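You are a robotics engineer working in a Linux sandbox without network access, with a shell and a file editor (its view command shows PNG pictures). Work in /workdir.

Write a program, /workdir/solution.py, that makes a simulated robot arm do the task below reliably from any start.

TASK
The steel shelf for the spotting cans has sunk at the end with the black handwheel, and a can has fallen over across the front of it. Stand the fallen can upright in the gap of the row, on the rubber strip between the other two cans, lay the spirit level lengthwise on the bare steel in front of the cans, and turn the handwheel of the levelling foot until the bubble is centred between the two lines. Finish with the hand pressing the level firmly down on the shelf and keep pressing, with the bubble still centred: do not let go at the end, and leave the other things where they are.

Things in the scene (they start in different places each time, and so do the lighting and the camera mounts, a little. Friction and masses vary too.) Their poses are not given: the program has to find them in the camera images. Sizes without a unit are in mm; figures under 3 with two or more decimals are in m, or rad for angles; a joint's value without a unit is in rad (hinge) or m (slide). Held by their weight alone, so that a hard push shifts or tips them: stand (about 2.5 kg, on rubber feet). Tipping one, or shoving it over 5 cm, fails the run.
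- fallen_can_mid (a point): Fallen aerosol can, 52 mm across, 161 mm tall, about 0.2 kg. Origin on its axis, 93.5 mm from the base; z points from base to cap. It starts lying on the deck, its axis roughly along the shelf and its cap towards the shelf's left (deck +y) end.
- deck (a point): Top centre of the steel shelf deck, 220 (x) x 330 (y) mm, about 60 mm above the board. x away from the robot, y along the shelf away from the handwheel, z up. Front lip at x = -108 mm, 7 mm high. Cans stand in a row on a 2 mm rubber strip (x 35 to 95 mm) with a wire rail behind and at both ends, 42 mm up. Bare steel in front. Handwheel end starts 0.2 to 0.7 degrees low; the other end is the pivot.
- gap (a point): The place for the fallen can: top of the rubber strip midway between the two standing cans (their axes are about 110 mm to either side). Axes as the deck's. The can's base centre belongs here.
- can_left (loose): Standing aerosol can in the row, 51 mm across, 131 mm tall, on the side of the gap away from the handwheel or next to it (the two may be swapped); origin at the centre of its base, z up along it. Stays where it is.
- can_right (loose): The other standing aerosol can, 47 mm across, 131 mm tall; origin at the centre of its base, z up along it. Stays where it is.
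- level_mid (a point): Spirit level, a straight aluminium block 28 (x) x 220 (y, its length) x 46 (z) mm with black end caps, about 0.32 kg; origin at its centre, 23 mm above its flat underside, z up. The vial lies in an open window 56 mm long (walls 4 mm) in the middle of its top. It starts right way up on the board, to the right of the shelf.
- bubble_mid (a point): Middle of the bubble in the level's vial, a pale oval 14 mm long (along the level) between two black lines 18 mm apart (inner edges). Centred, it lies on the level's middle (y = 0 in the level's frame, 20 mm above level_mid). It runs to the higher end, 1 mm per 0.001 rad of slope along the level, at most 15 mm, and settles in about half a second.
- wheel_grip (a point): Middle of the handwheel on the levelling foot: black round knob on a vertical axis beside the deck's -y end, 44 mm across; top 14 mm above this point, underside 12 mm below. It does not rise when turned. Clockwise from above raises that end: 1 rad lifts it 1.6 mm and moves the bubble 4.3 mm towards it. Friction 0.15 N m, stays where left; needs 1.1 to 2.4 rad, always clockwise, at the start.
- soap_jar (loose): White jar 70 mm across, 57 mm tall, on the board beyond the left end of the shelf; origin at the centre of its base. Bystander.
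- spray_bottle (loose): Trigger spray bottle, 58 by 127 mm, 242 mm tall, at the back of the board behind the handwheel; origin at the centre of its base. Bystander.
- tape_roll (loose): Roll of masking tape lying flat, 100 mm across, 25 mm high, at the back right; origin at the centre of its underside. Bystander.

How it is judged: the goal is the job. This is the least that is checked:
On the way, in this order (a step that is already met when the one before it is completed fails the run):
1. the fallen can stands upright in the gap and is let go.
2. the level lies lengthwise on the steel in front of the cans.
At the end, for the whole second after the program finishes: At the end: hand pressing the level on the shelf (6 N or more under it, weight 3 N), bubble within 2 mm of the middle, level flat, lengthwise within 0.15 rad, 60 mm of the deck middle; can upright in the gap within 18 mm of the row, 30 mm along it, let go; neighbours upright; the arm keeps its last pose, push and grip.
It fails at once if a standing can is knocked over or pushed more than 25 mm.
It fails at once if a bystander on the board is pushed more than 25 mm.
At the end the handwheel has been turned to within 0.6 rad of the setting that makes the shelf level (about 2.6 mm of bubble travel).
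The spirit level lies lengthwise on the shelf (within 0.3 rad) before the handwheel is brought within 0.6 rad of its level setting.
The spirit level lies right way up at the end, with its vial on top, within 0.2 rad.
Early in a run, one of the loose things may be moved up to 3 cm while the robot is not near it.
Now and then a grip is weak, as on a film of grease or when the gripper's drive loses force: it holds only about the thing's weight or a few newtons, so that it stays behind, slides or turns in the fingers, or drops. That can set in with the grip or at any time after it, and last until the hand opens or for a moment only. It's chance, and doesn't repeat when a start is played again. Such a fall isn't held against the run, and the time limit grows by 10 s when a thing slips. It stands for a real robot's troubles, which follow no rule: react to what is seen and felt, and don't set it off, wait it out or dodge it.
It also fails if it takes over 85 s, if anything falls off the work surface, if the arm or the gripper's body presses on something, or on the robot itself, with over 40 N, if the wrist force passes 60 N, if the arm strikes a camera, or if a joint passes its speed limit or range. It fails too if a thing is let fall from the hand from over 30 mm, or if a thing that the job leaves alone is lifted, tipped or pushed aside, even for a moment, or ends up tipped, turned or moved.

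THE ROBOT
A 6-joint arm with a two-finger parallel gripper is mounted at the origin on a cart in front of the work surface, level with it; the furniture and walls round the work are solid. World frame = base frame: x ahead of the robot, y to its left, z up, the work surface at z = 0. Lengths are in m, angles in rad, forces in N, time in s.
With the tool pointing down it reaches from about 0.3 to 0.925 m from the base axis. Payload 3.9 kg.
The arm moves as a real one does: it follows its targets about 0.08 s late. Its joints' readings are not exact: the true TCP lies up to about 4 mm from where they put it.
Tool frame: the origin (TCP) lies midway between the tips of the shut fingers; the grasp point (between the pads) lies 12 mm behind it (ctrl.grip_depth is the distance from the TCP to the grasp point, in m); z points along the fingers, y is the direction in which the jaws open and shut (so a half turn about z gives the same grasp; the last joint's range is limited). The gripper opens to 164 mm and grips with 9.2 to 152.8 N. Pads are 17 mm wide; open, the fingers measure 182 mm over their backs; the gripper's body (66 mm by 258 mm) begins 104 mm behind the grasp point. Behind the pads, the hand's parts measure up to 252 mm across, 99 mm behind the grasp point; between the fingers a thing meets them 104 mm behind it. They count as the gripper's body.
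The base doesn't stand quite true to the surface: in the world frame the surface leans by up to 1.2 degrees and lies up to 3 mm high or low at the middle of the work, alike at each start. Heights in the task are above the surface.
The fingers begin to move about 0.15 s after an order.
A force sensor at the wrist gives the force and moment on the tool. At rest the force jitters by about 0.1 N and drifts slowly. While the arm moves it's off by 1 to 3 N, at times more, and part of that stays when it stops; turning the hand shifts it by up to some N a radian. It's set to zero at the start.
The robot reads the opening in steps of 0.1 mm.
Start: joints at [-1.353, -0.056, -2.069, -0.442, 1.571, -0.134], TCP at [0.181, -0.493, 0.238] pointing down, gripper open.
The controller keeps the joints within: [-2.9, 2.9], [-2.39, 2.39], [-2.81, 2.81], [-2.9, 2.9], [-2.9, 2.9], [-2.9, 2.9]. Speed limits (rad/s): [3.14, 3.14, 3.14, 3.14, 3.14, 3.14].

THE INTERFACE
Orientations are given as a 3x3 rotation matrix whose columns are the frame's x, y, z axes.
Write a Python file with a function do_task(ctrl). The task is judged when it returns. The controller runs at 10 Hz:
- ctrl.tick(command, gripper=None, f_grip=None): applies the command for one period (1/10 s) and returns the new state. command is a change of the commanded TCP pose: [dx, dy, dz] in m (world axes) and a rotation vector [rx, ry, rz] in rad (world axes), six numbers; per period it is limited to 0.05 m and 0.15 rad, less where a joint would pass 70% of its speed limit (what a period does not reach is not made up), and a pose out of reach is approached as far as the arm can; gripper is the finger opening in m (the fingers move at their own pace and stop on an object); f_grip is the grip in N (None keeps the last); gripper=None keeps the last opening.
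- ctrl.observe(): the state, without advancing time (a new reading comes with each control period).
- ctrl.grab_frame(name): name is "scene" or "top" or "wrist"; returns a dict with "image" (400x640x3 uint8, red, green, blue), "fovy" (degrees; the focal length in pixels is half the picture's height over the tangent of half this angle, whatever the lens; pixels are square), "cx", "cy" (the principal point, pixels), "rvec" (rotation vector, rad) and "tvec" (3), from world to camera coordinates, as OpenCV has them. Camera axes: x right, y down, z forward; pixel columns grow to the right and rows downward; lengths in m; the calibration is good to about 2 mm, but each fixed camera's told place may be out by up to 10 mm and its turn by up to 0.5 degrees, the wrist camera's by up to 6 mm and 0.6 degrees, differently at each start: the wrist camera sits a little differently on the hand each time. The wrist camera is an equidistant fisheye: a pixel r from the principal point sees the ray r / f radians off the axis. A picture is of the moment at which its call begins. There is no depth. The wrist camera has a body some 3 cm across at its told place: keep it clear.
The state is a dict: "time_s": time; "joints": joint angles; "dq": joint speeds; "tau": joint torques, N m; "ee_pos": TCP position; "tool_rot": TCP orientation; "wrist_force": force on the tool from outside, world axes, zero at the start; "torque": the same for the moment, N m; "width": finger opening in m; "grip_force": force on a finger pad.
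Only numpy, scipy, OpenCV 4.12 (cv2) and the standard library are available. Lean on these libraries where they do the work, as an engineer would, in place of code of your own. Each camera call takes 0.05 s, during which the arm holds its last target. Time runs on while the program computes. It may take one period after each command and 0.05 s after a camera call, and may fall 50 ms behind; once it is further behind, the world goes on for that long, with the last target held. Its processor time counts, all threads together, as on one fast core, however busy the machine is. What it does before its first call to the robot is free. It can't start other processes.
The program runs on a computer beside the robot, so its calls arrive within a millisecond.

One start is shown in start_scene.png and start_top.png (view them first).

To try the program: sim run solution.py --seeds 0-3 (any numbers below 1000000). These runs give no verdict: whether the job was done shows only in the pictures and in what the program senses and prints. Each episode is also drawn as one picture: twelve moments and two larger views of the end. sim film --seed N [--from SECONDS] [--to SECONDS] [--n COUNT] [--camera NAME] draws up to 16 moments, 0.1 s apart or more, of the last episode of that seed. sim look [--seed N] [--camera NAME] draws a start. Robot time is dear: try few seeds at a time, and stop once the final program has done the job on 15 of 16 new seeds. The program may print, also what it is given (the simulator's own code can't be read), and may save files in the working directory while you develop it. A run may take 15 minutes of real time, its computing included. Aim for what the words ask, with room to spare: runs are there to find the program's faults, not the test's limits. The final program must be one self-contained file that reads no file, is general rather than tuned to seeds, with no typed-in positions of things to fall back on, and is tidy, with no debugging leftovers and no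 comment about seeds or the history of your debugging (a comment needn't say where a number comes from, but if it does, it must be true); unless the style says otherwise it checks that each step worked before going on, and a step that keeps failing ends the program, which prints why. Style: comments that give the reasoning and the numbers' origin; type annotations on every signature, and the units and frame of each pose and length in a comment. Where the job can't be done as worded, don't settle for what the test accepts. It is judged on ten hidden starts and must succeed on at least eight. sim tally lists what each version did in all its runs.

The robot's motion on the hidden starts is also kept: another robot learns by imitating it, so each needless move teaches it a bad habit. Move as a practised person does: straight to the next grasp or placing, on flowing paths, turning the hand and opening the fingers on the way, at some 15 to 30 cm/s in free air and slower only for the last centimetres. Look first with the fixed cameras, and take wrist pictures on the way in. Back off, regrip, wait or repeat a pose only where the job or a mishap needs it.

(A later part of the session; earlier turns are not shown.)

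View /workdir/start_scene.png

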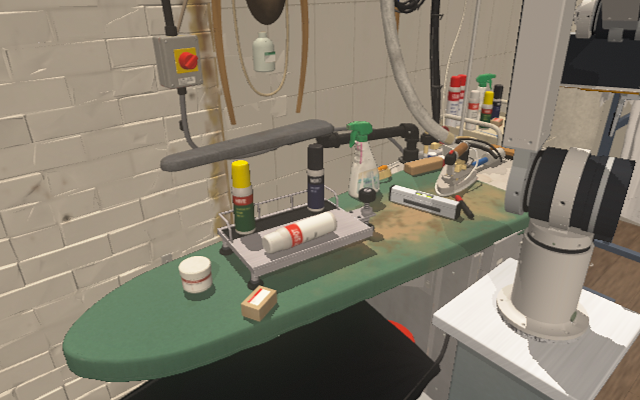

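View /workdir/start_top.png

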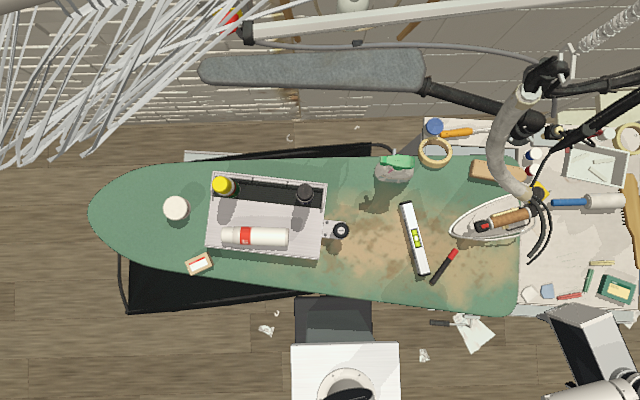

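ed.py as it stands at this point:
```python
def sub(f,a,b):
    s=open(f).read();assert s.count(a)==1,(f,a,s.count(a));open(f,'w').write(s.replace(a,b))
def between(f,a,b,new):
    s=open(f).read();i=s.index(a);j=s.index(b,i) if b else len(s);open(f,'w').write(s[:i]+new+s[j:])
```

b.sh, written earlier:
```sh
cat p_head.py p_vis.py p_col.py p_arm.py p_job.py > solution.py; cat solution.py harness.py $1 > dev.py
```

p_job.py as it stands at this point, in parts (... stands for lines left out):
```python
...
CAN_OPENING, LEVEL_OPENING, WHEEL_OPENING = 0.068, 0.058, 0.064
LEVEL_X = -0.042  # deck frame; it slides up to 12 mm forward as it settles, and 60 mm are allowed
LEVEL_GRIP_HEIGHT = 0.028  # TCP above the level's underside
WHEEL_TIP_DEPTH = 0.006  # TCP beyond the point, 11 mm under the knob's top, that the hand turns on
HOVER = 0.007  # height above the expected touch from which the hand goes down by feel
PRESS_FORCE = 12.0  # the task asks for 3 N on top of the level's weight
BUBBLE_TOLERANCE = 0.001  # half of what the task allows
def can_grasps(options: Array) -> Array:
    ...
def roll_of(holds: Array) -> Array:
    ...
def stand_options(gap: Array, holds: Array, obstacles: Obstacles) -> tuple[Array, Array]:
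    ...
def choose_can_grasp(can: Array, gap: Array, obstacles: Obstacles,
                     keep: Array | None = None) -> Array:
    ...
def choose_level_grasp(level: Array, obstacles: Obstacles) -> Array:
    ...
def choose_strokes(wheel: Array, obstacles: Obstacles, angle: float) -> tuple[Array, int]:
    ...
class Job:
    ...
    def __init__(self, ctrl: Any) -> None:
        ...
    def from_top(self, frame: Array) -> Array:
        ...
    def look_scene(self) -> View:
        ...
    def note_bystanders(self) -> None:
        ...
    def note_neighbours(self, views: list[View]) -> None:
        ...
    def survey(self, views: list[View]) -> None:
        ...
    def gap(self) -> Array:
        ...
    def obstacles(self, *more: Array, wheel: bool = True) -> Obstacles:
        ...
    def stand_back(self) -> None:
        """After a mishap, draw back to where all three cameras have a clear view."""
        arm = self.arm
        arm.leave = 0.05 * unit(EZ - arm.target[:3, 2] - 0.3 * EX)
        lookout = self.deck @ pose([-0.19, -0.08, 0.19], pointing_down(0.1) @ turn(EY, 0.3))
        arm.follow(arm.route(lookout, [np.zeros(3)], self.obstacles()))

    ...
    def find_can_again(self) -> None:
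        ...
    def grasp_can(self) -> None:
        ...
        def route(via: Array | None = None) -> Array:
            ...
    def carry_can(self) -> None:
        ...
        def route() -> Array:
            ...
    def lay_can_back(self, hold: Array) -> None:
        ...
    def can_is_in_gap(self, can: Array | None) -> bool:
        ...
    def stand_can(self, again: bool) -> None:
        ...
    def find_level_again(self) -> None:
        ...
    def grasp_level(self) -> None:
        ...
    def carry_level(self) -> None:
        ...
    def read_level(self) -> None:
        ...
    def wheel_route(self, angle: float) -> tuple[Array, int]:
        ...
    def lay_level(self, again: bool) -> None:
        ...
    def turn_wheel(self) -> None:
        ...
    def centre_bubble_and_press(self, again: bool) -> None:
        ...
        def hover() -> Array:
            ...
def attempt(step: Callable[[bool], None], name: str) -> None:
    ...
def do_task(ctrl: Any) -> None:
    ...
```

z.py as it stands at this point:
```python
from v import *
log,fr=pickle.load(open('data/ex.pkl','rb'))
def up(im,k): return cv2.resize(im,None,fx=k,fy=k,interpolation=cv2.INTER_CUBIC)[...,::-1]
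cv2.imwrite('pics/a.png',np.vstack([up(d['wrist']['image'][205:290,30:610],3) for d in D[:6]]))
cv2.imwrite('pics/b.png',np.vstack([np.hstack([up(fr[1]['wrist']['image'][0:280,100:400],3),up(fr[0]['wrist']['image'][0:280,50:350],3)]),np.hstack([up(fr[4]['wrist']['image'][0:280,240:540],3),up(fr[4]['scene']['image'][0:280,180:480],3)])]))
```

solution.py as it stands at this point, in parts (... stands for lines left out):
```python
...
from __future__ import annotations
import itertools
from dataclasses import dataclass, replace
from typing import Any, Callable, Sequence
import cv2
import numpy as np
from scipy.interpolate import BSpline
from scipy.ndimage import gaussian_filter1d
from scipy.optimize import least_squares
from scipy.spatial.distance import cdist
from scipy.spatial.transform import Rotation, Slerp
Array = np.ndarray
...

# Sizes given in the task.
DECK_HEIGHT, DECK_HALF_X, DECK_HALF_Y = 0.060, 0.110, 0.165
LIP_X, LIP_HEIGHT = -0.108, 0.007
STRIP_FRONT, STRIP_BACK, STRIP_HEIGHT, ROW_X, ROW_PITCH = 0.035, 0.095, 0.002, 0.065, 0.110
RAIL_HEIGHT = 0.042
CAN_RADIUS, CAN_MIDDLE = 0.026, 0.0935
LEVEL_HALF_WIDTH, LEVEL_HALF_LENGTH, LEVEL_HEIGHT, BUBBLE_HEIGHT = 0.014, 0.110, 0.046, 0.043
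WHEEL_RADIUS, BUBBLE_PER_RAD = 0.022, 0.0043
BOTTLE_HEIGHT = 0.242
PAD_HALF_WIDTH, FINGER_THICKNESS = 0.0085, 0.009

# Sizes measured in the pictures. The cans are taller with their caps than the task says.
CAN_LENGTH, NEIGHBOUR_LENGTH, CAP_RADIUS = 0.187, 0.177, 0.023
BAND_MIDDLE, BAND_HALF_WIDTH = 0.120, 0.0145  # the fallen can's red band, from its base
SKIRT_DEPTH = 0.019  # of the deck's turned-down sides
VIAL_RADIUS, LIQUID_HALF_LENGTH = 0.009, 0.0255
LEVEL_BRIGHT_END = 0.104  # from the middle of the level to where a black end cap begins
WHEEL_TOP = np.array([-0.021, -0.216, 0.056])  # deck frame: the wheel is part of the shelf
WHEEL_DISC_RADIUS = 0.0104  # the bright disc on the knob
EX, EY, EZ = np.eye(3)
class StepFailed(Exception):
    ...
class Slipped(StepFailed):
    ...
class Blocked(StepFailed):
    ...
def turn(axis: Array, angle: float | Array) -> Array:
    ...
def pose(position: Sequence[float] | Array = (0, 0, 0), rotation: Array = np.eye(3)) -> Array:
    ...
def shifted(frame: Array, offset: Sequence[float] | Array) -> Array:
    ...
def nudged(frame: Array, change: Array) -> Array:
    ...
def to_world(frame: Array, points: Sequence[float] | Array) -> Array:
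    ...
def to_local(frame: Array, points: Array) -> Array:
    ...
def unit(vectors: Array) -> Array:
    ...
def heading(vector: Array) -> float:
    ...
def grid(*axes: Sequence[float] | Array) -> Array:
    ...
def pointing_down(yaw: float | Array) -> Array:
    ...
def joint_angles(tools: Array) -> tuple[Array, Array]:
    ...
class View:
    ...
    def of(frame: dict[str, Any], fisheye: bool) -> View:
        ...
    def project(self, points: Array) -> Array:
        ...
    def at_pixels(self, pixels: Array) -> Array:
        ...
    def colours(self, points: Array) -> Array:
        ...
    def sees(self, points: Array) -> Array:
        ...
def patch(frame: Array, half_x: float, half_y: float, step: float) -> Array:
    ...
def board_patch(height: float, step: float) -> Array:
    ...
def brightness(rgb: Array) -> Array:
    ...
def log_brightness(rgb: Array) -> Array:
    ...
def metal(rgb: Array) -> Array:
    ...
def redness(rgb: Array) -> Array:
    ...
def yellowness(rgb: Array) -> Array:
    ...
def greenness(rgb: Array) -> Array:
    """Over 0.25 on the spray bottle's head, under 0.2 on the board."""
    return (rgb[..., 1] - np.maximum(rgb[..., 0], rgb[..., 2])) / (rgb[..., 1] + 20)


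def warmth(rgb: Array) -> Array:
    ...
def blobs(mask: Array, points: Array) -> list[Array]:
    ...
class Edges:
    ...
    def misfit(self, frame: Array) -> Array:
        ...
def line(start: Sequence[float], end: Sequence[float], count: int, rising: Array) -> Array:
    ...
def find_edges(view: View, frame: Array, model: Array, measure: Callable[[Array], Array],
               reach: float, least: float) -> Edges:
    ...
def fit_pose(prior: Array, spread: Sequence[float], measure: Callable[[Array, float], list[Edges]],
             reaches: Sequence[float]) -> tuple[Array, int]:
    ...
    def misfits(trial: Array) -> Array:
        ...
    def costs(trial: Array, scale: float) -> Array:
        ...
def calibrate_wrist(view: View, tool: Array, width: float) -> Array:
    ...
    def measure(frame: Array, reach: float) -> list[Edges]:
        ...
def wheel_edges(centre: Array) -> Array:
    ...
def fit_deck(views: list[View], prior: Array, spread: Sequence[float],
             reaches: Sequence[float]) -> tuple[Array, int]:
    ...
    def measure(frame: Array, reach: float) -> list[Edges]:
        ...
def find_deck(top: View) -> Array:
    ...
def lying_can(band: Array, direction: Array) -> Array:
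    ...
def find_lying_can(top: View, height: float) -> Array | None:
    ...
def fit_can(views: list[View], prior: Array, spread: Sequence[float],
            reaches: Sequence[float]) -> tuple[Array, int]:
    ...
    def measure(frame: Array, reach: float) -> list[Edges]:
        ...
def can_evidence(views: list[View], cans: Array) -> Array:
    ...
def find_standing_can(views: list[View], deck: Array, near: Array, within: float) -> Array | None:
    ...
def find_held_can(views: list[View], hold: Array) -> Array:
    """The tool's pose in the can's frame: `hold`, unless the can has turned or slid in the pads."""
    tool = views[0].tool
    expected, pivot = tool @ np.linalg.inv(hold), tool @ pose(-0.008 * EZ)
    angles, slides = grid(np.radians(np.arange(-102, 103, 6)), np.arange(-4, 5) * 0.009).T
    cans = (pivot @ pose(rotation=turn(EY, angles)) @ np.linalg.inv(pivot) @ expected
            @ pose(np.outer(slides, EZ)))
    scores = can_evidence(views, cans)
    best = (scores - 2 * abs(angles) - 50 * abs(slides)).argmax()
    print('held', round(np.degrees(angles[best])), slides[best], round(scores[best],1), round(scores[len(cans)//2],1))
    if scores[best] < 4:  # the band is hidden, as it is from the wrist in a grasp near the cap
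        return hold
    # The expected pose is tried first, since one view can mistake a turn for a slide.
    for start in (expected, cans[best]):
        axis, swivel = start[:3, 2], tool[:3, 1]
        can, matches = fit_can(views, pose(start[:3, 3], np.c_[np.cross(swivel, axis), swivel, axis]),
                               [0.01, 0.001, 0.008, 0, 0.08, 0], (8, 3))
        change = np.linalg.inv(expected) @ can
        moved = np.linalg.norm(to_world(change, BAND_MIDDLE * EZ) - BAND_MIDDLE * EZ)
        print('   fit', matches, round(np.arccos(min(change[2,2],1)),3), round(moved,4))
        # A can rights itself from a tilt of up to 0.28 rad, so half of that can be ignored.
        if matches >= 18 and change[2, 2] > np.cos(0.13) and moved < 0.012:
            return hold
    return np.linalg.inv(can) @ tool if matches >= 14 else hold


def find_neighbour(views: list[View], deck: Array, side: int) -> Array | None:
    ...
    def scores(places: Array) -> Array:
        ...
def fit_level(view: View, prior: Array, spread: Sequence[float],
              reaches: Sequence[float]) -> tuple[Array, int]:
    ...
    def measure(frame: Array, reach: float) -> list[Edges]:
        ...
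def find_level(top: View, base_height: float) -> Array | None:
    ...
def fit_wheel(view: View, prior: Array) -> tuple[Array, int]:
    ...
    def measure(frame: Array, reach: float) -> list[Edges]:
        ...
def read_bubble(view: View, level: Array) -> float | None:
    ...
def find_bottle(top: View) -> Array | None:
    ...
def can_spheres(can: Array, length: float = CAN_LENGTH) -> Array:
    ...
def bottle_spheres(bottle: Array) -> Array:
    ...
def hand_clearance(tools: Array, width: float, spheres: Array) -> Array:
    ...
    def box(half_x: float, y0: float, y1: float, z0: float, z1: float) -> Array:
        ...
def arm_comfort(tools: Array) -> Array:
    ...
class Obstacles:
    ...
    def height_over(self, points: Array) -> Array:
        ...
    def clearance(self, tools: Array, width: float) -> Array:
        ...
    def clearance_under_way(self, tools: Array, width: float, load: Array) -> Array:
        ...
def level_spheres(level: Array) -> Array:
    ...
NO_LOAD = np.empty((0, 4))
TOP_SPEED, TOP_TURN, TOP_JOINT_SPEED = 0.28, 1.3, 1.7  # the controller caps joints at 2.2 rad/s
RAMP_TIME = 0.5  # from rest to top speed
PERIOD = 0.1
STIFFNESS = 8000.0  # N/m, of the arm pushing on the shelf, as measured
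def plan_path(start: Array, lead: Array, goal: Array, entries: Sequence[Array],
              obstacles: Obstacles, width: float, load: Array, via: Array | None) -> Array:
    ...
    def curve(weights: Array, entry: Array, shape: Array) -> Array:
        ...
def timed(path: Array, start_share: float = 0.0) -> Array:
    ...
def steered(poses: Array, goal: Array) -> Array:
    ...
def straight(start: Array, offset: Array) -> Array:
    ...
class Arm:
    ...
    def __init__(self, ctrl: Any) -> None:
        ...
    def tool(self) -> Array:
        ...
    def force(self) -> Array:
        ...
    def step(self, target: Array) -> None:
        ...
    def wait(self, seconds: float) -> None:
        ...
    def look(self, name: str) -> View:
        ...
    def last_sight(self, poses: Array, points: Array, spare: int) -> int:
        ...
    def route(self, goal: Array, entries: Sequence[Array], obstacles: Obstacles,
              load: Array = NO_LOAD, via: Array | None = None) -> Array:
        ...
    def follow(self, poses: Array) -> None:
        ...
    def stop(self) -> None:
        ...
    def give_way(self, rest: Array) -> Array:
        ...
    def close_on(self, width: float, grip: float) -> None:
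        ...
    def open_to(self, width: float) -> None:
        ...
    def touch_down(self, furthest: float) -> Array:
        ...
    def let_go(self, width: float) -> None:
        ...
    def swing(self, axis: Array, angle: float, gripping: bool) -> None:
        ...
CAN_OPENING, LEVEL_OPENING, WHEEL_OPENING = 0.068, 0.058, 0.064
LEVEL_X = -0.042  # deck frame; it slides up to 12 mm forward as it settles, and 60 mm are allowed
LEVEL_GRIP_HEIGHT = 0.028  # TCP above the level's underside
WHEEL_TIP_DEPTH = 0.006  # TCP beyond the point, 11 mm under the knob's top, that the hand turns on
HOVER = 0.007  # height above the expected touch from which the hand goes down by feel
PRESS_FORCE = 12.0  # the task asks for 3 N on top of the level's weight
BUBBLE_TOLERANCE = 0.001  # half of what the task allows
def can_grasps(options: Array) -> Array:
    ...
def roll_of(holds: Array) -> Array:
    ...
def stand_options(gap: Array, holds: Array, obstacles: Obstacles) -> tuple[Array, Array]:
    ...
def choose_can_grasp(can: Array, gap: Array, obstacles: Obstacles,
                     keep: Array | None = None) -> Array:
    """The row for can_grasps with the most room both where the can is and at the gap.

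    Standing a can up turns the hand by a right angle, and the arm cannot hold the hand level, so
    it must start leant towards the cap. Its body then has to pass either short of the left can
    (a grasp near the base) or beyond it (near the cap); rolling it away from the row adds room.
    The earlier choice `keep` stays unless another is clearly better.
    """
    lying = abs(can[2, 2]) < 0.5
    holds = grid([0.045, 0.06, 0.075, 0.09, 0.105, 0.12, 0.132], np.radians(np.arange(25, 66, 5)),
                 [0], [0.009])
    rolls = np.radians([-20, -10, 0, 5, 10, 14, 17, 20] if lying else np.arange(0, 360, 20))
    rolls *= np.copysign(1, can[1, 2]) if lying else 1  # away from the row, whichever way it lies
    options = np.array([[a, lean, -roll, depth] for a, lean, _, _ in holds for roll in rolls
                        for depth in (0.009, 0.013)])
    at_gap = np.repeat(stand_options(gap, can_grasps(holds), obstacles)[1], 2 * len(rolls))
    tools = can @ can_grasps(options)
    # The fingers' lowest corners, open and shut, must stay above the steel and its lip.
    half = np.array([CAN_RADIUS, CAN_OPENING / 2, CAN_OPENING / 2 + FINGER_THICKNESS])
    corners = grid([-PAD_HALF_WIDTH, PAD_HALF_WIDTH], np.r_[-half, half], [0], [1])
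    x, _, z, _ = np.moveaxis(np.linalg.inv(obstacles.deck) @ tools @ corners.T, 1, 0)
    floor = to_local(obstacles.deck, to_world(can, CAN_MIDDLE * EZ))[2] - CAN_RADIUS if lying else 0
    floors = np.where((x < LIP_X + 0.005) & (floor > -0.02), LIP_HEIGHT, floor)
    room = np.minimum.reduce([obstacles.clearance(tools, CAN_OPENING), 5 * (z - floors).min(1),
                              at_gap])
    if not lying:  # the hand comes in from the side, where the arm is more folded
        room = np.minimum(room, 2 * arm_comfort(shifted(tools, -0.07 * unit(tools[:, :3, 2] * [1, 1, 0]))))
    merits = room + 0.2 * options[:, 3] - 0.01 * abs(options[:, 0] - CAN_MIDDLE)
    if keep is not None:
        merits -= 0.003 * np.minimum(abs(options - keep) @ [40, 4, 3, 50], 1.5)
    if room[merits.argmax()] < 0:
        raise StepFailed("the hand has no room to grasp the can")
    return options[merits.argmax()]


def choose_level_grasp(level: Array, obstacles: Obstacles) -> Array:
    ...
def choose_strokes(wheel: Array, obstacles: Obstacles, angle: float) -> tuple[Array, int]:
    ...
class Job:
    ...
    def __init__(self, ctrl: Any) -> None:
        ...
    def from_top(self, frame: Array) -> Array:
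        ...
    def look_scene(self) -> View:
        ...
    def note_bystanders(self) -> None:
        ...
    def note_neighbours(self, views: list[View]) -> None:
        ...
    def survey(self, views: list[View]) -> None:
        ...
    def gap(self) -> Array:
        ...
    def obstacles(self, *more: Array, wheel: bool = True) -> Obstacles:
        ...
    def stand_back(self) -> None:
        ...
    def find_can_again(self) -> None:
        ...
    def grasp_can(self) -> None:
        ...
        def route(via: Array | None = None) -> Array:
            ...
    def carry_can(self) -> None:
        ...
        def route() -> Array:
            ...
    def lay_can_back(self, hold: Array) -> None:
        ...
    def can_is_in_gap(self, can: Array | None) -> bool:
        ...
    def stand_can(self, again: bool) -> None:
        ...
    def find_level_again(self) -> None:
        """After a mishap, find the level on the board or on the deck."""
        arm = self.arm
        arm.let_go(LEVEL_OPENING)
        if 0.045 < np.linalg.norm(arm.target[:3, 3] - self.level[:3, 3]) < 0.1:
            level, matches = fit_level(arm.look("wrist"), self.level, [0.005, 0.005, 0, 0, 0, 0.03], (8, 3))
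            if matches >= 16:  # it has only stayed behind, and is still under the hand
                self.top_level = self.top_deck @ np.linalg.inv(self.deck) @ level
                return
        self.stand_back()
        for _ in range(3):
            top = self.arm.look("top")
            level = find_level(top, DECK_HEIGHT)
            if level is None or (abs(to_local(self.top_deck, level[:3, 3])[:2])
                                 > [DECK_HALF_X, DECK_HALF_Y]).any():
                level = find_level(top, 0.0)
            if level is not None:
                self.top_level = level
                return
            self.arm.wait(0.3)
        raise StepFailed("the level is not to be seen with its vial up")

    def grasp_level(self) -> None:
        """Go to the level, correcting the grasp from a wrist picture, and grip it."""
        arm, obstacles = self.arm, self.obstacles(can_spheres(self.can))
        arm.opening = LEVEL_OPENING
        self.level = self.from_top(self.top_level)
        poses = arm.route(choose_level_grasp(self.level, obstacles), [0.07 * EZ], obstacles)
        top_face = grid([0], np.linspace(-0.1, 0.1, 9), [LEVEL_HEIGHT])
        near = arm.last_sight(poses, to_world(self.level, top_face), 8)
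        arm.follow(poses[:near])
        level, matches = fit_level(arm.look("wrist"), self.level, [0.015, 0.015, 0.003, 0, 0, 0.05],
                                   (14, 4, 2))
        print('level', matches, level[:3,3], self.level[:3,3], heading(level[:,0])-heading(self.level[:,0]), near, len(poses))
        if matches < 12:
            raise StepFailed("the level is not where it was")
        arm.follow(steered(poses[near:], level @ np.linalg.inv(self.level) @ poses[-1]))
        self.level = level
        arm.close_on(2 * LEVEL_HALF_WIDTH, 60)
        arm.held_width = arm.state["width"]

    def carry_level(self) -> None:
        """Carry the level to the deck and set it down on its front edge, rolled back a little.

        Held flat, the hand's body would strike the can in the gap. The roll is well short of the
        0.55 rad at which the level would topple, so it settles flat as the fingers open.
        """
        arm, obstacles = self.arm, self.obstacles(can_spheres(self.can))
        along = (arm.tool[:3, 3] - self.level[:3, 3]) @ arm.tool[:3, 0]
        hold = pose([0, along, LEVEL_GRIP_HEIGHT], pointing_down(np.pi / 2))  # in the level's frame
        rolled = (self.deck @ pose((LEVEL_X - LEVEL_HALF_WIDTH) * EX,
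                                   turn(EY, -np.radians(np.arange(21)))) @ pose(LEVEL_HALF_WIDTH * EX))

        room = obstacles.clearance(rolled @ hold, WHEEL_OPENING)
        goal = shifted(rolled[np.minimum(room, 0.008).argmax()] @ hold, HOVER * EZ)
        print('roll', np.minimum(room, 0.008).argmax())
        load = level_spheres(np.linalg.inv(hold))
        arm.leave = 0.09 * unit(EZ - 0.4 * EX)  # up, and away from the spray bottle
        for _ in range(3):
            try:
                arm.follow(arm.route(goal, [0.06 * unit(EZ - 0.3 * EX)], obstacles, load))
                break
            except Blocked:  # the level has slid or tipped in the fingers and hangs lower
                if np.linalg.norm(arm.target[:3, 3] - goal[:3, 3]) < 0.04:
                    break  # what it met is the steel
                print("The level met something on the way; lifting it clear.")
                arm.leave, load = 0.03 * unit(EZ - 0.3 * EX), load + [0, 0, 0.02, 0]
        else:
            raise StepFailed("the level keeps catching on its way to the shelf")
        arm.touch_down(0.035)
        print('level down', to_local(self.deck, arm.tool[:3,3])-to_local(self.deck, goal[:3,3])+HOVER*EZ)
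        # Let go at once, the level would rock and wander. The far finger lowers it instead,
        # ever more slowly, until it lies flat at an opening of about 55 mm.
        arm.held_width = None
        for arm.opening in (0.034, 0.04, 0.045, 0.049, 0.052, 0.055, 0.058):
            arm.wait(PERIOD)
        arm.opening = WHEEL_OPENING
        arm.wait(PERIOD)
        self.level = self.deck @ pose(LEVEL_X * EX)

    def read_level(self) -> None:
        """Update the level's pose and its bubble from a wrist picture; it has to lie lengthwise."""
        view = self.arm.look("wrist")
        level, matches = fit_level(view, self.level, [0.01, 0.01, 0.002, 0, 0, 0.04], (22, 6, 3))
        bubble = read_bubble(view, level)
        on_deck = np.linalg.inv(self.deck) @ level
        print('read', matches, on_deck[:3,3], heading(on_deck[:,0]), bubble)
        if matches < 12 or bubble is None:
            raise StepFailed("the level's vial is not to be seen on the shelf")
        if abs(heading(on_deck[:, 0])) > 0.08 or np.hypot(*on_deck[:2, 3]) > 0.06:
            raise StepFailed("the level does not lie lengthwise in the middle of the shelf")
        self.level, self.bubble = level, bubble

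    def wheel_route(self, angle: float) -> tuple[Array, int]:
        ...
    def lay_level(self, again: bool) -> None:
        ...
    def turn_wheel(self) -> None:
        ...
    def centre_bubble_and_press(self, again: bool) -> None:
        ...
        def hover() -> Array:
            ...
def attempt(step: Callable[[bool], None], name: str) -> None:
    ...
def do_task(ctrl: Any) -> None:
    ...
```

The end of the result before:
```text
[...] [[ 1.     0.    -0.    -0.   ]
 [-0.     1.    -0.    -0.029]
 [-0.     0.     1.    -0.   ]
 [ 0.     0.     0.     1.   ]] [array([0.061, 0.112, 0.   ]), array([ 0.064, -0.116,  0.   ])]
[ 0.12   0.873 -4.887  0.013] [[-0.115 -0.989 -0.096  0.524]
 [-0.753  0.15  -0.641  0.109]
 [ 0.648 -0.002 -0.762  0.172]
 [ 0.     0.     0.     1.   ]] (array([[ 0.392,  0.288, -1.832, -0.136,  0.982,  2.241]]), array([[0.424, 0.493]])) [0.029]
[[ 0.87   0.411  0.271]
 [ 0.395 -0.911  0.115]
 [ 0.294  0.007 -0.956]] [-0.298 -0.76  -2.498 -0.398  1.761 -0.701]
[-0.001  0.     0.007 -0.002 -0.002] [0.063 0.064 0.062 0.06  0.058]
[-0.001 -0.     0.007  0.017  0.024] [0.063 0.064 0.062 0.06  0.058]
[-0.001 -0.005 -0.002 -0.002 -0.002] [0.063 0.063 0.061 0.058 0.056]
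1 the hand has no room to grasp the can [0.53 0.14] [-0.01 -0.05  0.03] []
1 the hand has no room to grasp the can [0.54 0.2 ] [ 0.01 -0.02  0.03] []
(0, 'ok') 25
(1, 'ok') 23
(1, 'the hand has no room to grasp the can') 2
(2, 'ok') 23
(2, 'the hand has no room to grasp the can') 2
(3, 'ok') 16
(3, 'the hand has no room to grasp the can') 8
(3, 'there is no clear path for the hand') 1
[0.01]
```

```bash
cd /workdir && cat > t8.py <<'E'
import pickle
from solution import *
np.set_printoptions(precision=3,suppress=True,linewidth=200)
for x,y,z,yaw,l in [(-.16,-.12,.22,.4,.3),(-.19,-.08,.19,.1,.3),(-.19,-.06,.2,.1,.15),(-.18,-.05,.2,.1,.2),(-.17,-.05,.22,.1,.25)]:
    print(x,y,z,l,[arm_comfort((pose([a,b,.059],turn(EZ,c))@pose([x,y,z],pointing_down(yaw)@turn(EY,l)))[None])[0].round(3) for a in(.515,.58) for b in(.135,.225) for c in(-.15,.15)])
E
python3 t8.py; python3 - <<'E'
import pickle,numpy as np
from solution import *
np.set_printoptions(precision=3,suppress=True,linewidth=200)
r=pickle.load(open('/workdir/data/run86141.pkl','rb'))
print([(i,n,round(s['time_s'],1)) for i,(n,s,f) in enumerate(r['fr'])])
E
```

```text
-0.16 -0.12 0.22 0.3 [np.float64(0.019), np.float64(0.028), np.float64(0.018), np.float64(0.024), np.float64(0.024), np.float64(0.036), np.float64(0.025), np.float64(0.033)]
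-0.19 -0.08 0.19 0.3 [np.float64(0.008), np.float64(0.01), np.float64(0.013), np.float64(0.01), np.float64(0.013), np.float64(0.016), np.float64(0.02), np.float64(0.017)]
-0.19 -0.06 0.2 0.15 [np.float64(0.026), np.float64(0.027), np.float64(0.032), np.float64(0.028), np.float64(0.033), np.float64(0.034), np.float64(0.04), np.float64(0.037)]
-0.18 -0.05 0.2 0.2 [np.float64(0.022), np.float64(0.023), np.float64(0.029), np.float64(0.025), np.float64(0.03), np.float64(0.03), np.float64(0.037), np.float64(0.034)]
-0.17 -0.05 0.22 0.25 [np.float64(0.024), np.float64(0.024), np.float64(0.03), np.float64(0.026), np.float64(0.031), np.float64(0.032), np.float64(0.038), np.float64(0.034)]
[(0, 'wrist', 0.0), (1, 'top', 0.1), (2, 'scene', 0.1), (3, 'wrist', 2.0), (4, 'wrist', 3.2), (5, 'top', 5.0), (6, 'wrist', 5.6), (7, 'wrist', 7.2), (8, 'scene', 7.3), (9, 'top', 9.2), (10, 'scene', 10.4), (11, 'wrist', 10.8), (12, 'top', 17.3), (13, 'wrist', 17.8), (14, 'top', 19.2), (15, 'wrist', 19.9), (16, 'wrist', 25.0), (17, 'top', 27.2), (18, 'wrist', 28.0), (19, 'wrist', 33.2), (20, 'wrist', 34.1), (21, 'wrist', 39.2), (22, 'wrist', 41.2)]
```

```bash
cd /workdir && python3 - <<'E'
from ed import *
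sub('p_job.py','pose([-0.19, -0.08, 0.19], pointing_down(0.1) @ turn(EY, 0.3))','pose([-0.19, -0.06, 0.2], pointing_down(0.1) @ turn(EY, 0.2))')
import pickle,numpy as np,cv2
r=pickle.load(open('/workdir/data/run86141.pkl','rb'))
w=[r['fr'][i][2]['image'] for i in (12,13,15,16,17,18)]
cv2.imwrite('pics/a.png',np.vstack([np.hstack(w[i:i+2]) for i in range(0,6,2)])[...,::-1])
E
```

View /workdir/pics/a.png

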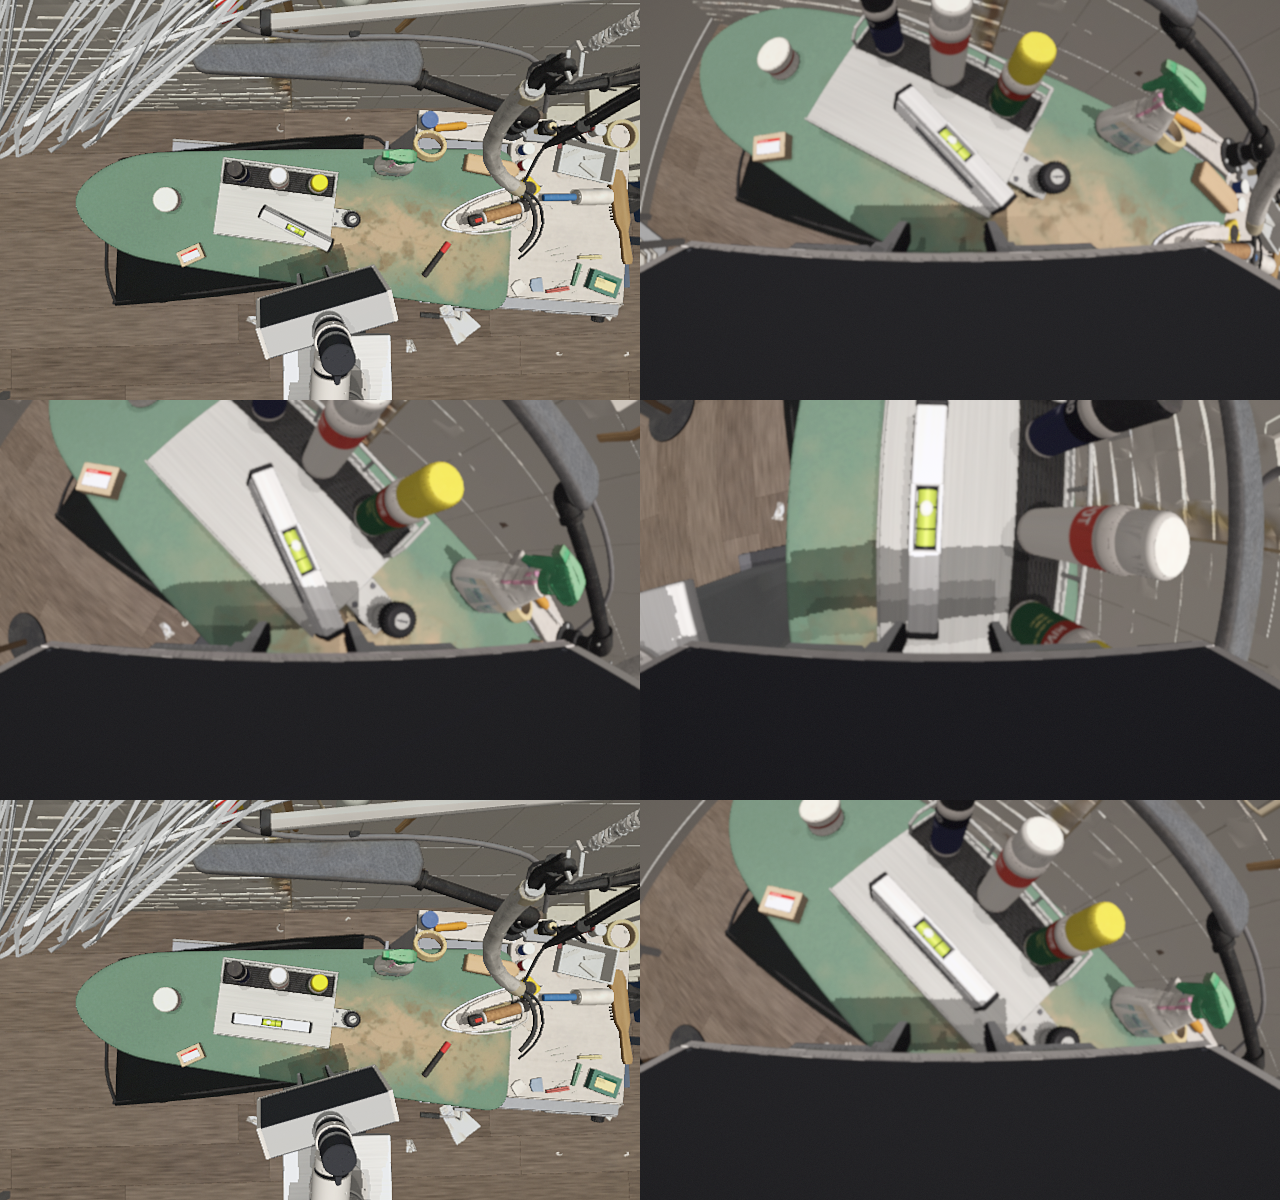

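```bash
cd /workdir && mkdir -p bak && cp p_*.py bak/ && python3 - <<'E'
import re
from ed import *
for f in ('p_vis.py','p_col.py','p_job.py'):
    L=open(f).read().split('\n')
    L=[l for l in L if not re.search(r"print\('",l)]
    open(f,'w').write('\n'.join(L))
sub('p_job.py',"np.hypot(*on_deck[:2, 3]) > 0.06:","np.hypot(*on_deck[:2, 3]) > 0.057:")
sub('p_job.py','''        for arm.opening in (0.034, 0.04, 0.045, 0.049, 0.052, 0.055, 0.058):
            arm.wait(PERIOD)
        arm.opening = WHEEL_OPENING
        arm.wait(PERIOD)
''','''        for opening in (0.034, 0.04, 0.045, 0.049, 0.052, 0.055, 0.058, WHEEL_OPENING):
            arm.opening = opening
            arm.wait(PERIOD)
''')
sub('p_job.py','''pose(LEVEL_HALF_WIDTH * EX))

        room''','''pose(LEVEL_HALF_WIDTH * EX))
        room''')
sub('p_job.py','''        room = np.minimum(room, 2 * arm_comfort(shifted(tools, -0.07 * unit(tools[:, :3, 2] * [1, 1, 0]))))
''','''        entries = shifted(tools, -0.07 * unit(tools[:, :3, 2] * [1, 1, 0]))
        room = np.minimum(room, 2 * arm_comfort(entries))
''')
sub('p_job.py','''            level, matches = fit_level(arm.look("wrist"), self.level, [0.005, 0.005, 0, 0, 0, 0.03], (8, 3))
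''','''            level, matches = fit_level(arm.look("wrist"), self.level,
                                       [0.005, 0.005, 0, 0, 0, 0.03], (8, 3))
''')
E
sh b.sh; grep -n "print(" solution.py; awk 'length>104{print FILENAME":"FNR": "length}' solution.py; python3 -m pyflakes solution.py 2>&1 | head; sed -n 183,230p p_vis.py
python3 - <<'E'
import ast,re
s=open('/workdir/solution.py').read();t=ast.parse(s)
for n in ast.walk(t):
    if isinstance(n,ast.FunctionDef):
        if n.returns is None or any(a.annotation is None and a.arg!='self' for a in n.args.args):print('anno',n.name)
names={n.id for n in ast.walk(t) if isinstance(n,ast.Name) and isinstance(n.ctx,ast.Store)}|{n.name for n in ast.walk(t) if isinstance(n,(ast.FunctionDef,ast.ClassDef))}|{a.name for n in ast.walk(t) if isinstance(n,(ast.Import,ast.ImportFrom)) for a in n.names}
print([n for n in names if len(re.findall(r'\b'+n+r'\b',s))<2])
E
```

```text
1302:                print("The can has shifted in the fingers; allowing for that.")
1306:                print("The can met something short of the gap; lifting it clear.")
1418:                print("The level met something on the way; lifting it clear.")
1518:        print(f"Done: pressing with {push:.1f} N, bubble {1000 * self.bubble:.1f} mm from centre.")
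1527:            print(f"{name}, try {count + 1}: {trouble}.")
1539:        print(f"Giving up: {trouble}.")
        edges = measure(nudged(prior, basis @ change), reach)
        change = least_squares(costs, change, args=(reach / 3,), max_nfev=7).x
    return nudged(prior, basis @ change), int((abs(misfits(change)) < 1).sum())


# ---------------------------------------------------------------------------- finding things

def calibrate_wrist(view: View, tool: Array, width: float) -> Array:
    """The wrist camera's true pose in the tool frame, from the hand's own edges in its picture.

    The sizes of the black panel and the pads (tool frame) are as fitted over many pictures.
    """
    x, y, z, pad, tip = 0.0325, 0.1157, -0.1365, 0.0077, -0.0057
    panel, pads = [line([x, -0.105, z], [x, 0.105, z], 24, EZ)], []
    for side in (-1, 1):
        face = side * (width / 2 - 0.0004)
        panel.append(line([x, side * y, z - 0.004], [x, side * y, z - 0.026], 8, side * EY))
        pads += [line([pad, face, -0.008], [pad, face, -0.04], 8, EX),
                 line([-0.005, face, tip], [0.005, face, tip], 5, EZ),
                 line([-pad, face, -0.006], [-pad, face, -0.014], 4, -EX)]
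    # The model is held in the camera's frame, so that the doubt is about the camera's own place.
    mount = np.linalg.inv(view.camera) @ tool

    def measure(frame: Array, reach: float) -> list[Edges]:
        model = np.vstack(panel if reach > 10 else panel + pads)
        model = np.c_[to_world(mount, model[:, :3]), model[:, 3:6] @ mount[:3, :3].T,
                      model[:, 6:] @ mount[:3, :3].T]
        return [find_edges(view, frame, model, log_brightness, reach, 0.04)]

    fitted, matches = fit_pose(view.camera, [0.003] * 3 + [0.005] * 3, measure, (20, 5, 3))
    if matches < 40:
        raise StepFailed("the wrist camera does not see the hand where it should be")
    return np.linalg.inv(fitted @ mount) @ view.camera


def wheel_edges(centre: Array) -> Array:
    """The rim of the bright disc on the handwheel (rows as for `line`), about a given centre."""
    radial = turn(EZ, np.linspace(0, 2 * np.pi, 16, endpoint=False)) @ EX
    return np.c_[centre + WHEEL_DISC_RADIUS * radial, np.cross(EZ, radial), -radial]


def fit_deck(views: list[View], prior: Array, spread: Sequence[float],
             reaches: Sequence[float]) -> tuple[Array, int]:
    """Fit the deck's pose to its ends, its front, the edges of the rubber strip and the wheel."""
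    strip = np.vstack([line([x, -y, STRIP_HEIGHT], [x, y, STRIP_HEIGHT], count, rising)
                       for x, y, count, rising in ((STRIP_FRONT, 0.15, 20, -EX),
                                                   (STRIP_BACK, 0.06, 6, EX))])

['LEVEL_HALF_LENGTH', 'annotations', 'numpy', 'do_task']
```

```bash
cd /workdir && python3 - <<'E'
from ed import *
sub('p_head.py','LEVEL_HALF_WIDTH, LEVEL_HALF_LENGTH, LEVEL_HEIGHT, BUBBLE_HEIGHT = 0.014, 0.110, 0.046, 0.043','LEVEL_HALF_WIDTH, LEVEL_HEIGHT, BUBBLE_HEIGHT = 0.014, 0.046, 0.043')
sub('p_vis.py','# A can rights itself from a tilt of up to 0.28 rad, so half of that can be ignored.','# The can rights itself from a tilt of atan(26 / 93.5) = 0.27 rad; half of that is safe.')
sub('p_vis.py','"""Over 0.25 on the spray bottle\'s head, under 0.2 on the board."""','"""Well above zero on the green board, near zero on a black cap."""')
E
sh b.sh; grep -n greenness solution.py; python3 t5.py 40; python3 t7.py 40; sim run solution.py --seeds 100-103
```

```text
246:def greenness(rgb: Array) -> Array:
551:            cap = (yellowness(inner) > 0.35) | ((brightness(inner) < 105) & (greenness(inner) < 0.1))
[217.82   2.48   2.68   1.65   0.02   0.     0.17] [258.     2.81   2.74   1.7    0.04   0.     0.31] [197.     1.71   2.58   1.53   0.02   0.     0.1 ] [40]
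1 the hand has no room to grasp the can [0.53 0.14] [-0.01 -0.05  0.03] []
(0, 'ok') 10
(1, 'ok') 9
(1, 'the hand has no room to grasp the can') 1
(2, 'ok') 9
(2, 'the hand has no room to grasp the can') 1
(3, 'ok') 8
(3, 'the hand has no room to grasp the can') 1
(3, 'there is no clear path for the hand') 1
[0.03]
seed 100: ran (25.0 s)
  peaks (forces smoothed over 0.04 s; joint_speed as a share of its limit): {'wrist_N': 17.16, 'joint_speed': 0.52}
  printed:
    Done: pressing with 11.1 N, bubble 0.0 mm from centre.
seed 101: ran (27.2 s)
  peaks (forces smoothed over 0.04 s; joint_speed as a share of its limit): {'wrist_N': 13.82, 'joint_speed': 0.51}
  printed:
    Done: pressing with 11.8 N, bubble 0.4 mm from centre.
seed 102: ran (27.7 s)
  peaks (forces smoothed over 0.04 s; joint_speed as a share of its limit): {'wrist_N': 13.46, 'joint_speed': 0.53}
  printed:
    Done: pressing with 11.0 N, bubble 0.2 mm from centre.
seed 103: ran (25.5 s)
  peaks (forces smoothed over 0.04 s; joint_speed as a share of its limit): {'wrist_N': 18.39, 'joint_speed': 0.52}
  printed:
    Done: pressing with 12.3 N, bubble 0.0 mm from centre.
seed 100 drawn, picture: /workdir/pics/film_45_100.png
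seed 101 drawn, picture: /workdir/pics/film_45_101.png
seed 102 drawn, picture: /workdir/pics/film_45_102.png
seed 103 drawn, picture: /workdir/pics/film_45_103.png
4 run
```

View /workdir/pics/film_45_100.png

```bash
cd /workdir && sim run solution.py --seeds 104-109
```

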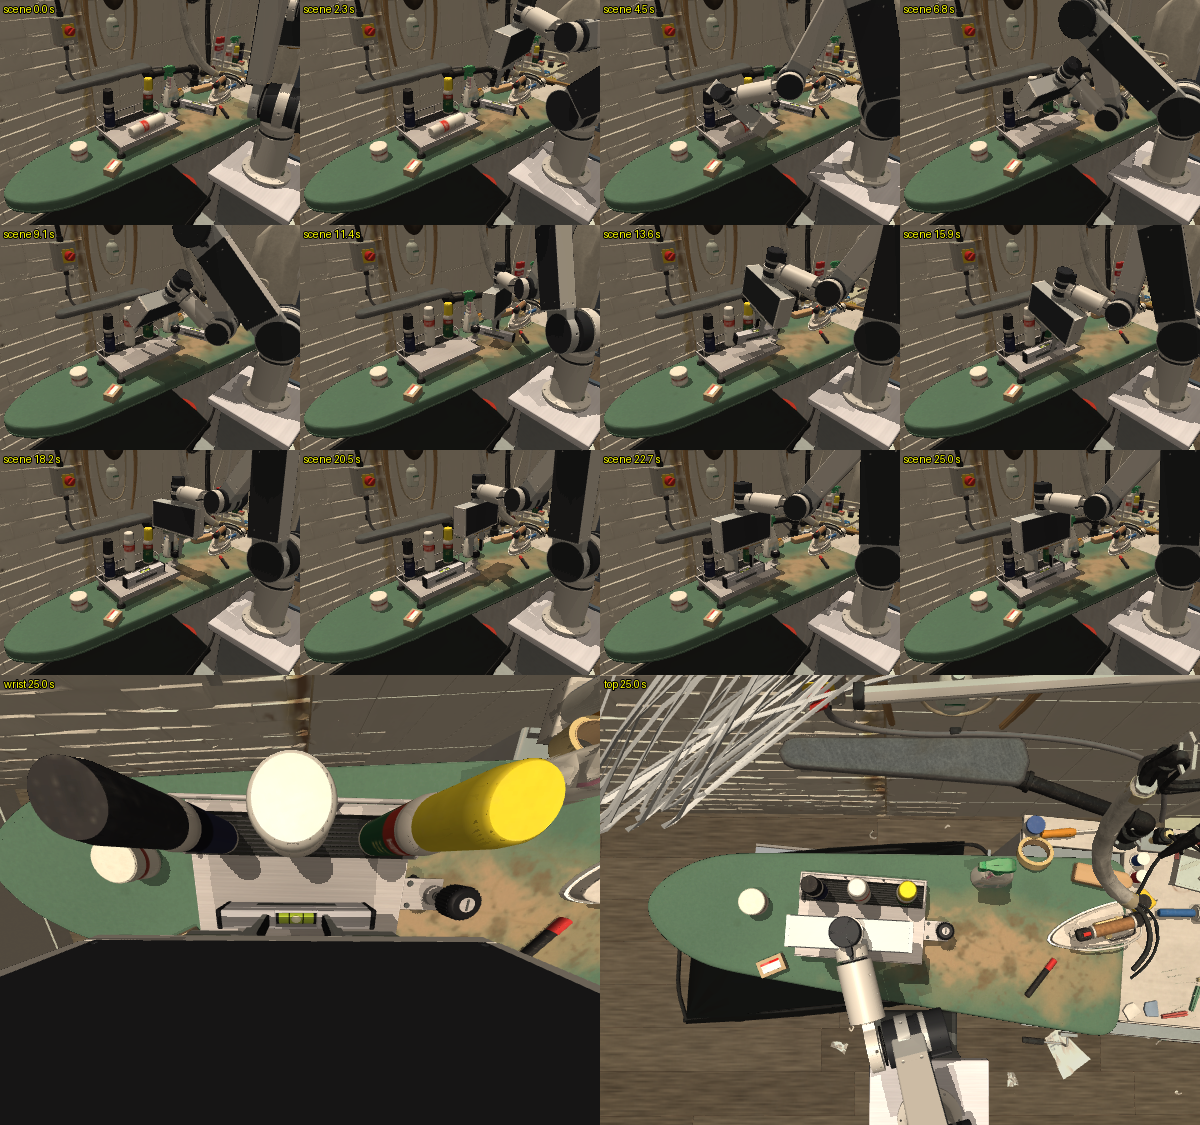

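```text
seed 104: ran (27.9 s)
  peaks (forces smoothed over 0.04 s; joint_speed as a share of its limit): {'wrist_N': 13.65, 'joint_speed': 0.49}
  printed:
    Done: pressing with 11.9 N, bubble 0.4 mm from centre.
seed 105: ran (28.2 s)
  peaks (forces smoothed over 0.04 s; joint_speed as a share of its limit): {'wrist_N': 13.17, 'joint_speed': 0.54}
  printed:
    Done: pressing with 12.0 N, bubble -0.3 mm from centre.
seed 106: ran (24.4 s)
  peaks (forces smoothed over 0.04 s; joint_speed as a share of its limit): {'wrist_N': 14.8, 'joint_speed': 0.53}
  printed:
    Done: pressing with 12.1 N, bubble 0.3 mm from centre.
seed 107: ran (27.95 s, 0.05 s of it while the program computed)
  peaks (forces smoothed over 0.04 s; joint_speed as a share of its limit): {'wrist_N': 13.03, 'joint_speed': 0.53}
  printed:
    Done: pressing with 11.6 N, bubble 0.0 mm from centre.
seed 108: ran (28.2 s)
  peaks (forces smoothed over 0.04 s; joint_speed as a share of its limit): {'wrist_N': 13.35, 'joint_speed': 0.53}
  printed:
    Done: pressing with 11.4 N, bubble -0.1 mm from centre.
seed 109: ran (25.9 s)
  peaks (forces smoothed over 0.04 s; joint_speed as a share of its limit): {'wrist_N': 14.47, 'joint_speed': 0.52}
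  printed:
    Done: pressing with 12.1 N, bubble -0.6 mm from centre.
seed 104 drawn, picture: /workdir/pics/film_51_104.png
seed 105 drawn, picture: /workdir/pics/film_51_105.png
seed 106 drawn, picture: /workdir/pics/film_51_106.png
seed 107 drawn, picture: /workdir/pics/film_51_107.png
seed 108 drawn, picture: /workdir/pics/film_51_108.png
seed 109 drawn, picture: /workdir/pics/film_51_109.png
6 run
```

```bash
cd /workdir && sim run solution.py --seeds 110-115; sim tally | tail -3
```

```text
seed 110: ran (28.65 s, 0.05 s of it while the program computed)
  peaks (forces smoothed over 0.04 s; joint_speed as a share of its limit): {'wrist_N': 13.86, 'joint_speed': 0.52}
  printed:
    Done: pressing with 11.6 N, bubble 0.2 mm from centre.
seed 111: ran (25.1 s)
  peaks (forces smoothed over 0.04 s; joint_speed as a share of its limit): {'wrist_N': 13.26, 'joint_speed': 0.54}
  printed:
    Done: pressing with 11.9 N, bubble 0.5 mm from centre.
seed 112: ran (26.4 s)
  peaks (forces smoothed over 0.04 s; joint_speed as a share of its limit): {'wrist_N': 16.8, 'joint_speed': 0.53}
  printed:
    Done: pressing with 12.2 N, bubble -0.3 mm from centre.
seed 113: ran (27.65 s, 0.05 s of it while the program computed)
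  peaks (forces smoothed over 0.04 s; joint_speed as a share of its limit): {'wrist_N': 13.62, 'joint_speed': 0.54}
  printed:
    Done: pressing with 13.0 N, bubble 0.0 mm from centre.
seed 114: ran (25.4 s)
  peaks (forces smoothed over 0.04 s; joint_speed as a share of its limit): {'wrist_N': 14.11, 'joint_speed': 0.64}
  printed:
    Done: pressing with 12.4 N, bubble 0.2 mm from centre.
seed 115: ran (28.6 s)
  peaks (forces smoothed over 0.04 s; joint_speed as a share of its limit): {'wrist_N': 12.25, 'joint_speed': 0.52}
  printed:
    Done: pressing with 12.0 N, bubble 0.3 mm from centre.
seed 110 drawn, picture: /workdir/pics/film_57_110.png
seed 111 drawn, picture: /workdir/pics/film_57_111.png
seed 112 drawn, picture: /workdir/pics/film_57_112.png
seed 113 drawn, picture: /workdir/pics/film_57_113.png
seed 114 drawn, picture: /workdir/pics/film_57_114.png
seed 115 drawn, picture: /workdir/pics/film_57_115.png
6 run
version 9, dev.py: 6 runs, on seeds 3-8; peak wrist force 19 N, highest fall 0 mm, largest shift of a thing to be left alone 3 mm
version 10, dev.py: 8 runs, on seeds 0-7; peak wrist force 19 N, highest fall 88 mm, largest shift of a thing to be left alone 3 mm
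version 11, solution.py as it stands: 16 runs, on seeds 100-115; peak wrist force 18 N, highest fall 0 mm, largest shift of a thing to be left alone 3 mm
```

```bash
cd /workdir && python3 - <<'E'
import cv2,glob,numpy as np
ims=[cv2.imread(glob.glob(f'pics/film_*_{s}.png')[0]) for s in range(100,116)]
w=[cv2.resize(i[735:965,60:540],None,fx=.9,fy=.9) for i in ims]
cv2.imwrite('pics/a.png',np.vstack([np.hstack(w[i:i+4]) for i in range(0,16,4)]))
w=[np.hstack([i[40:200,30:260],i[490:650,930:1160]]) for i in ims]
cv2.imwrite('pics/b.png',np.vstack([np.hstack(w[i:i+4]) for i in range(0,16,4)]))
E
grep -nE "open\(|pickle|seed|import os|debug" solution.py
```

View /workdir/pics/a.png

View /workdir/pics/b.png

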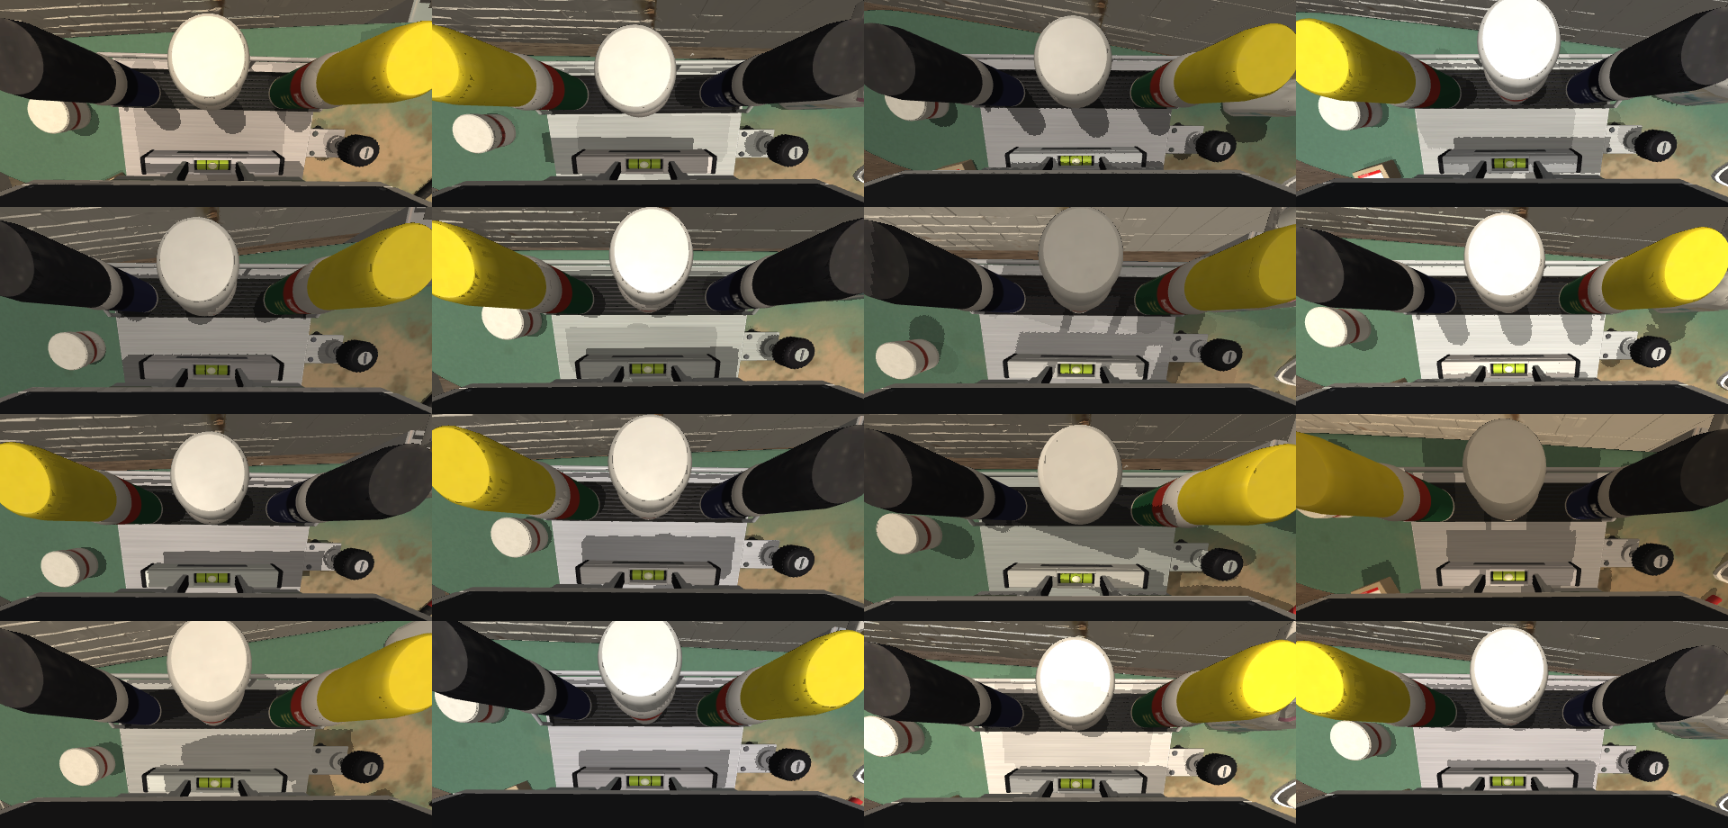

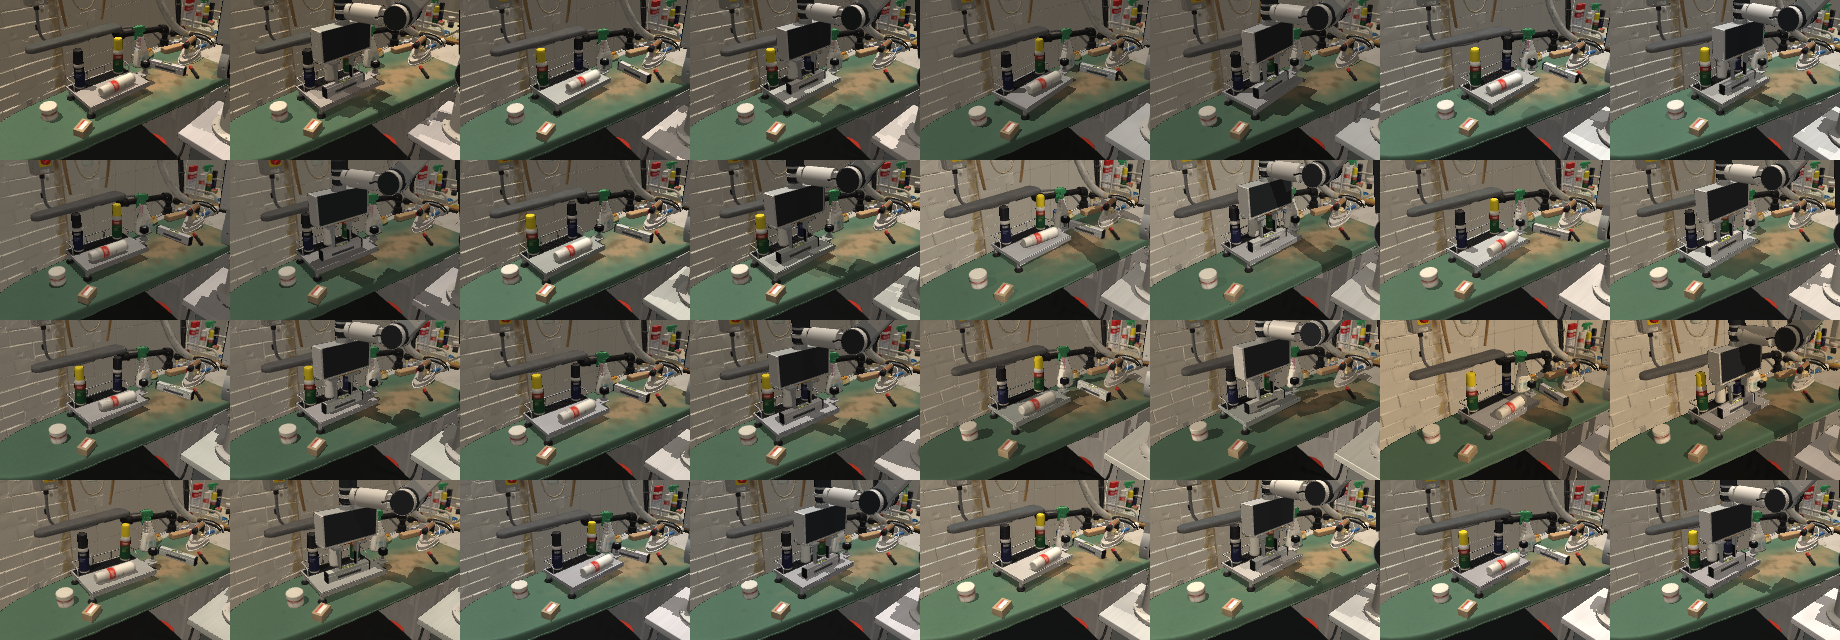

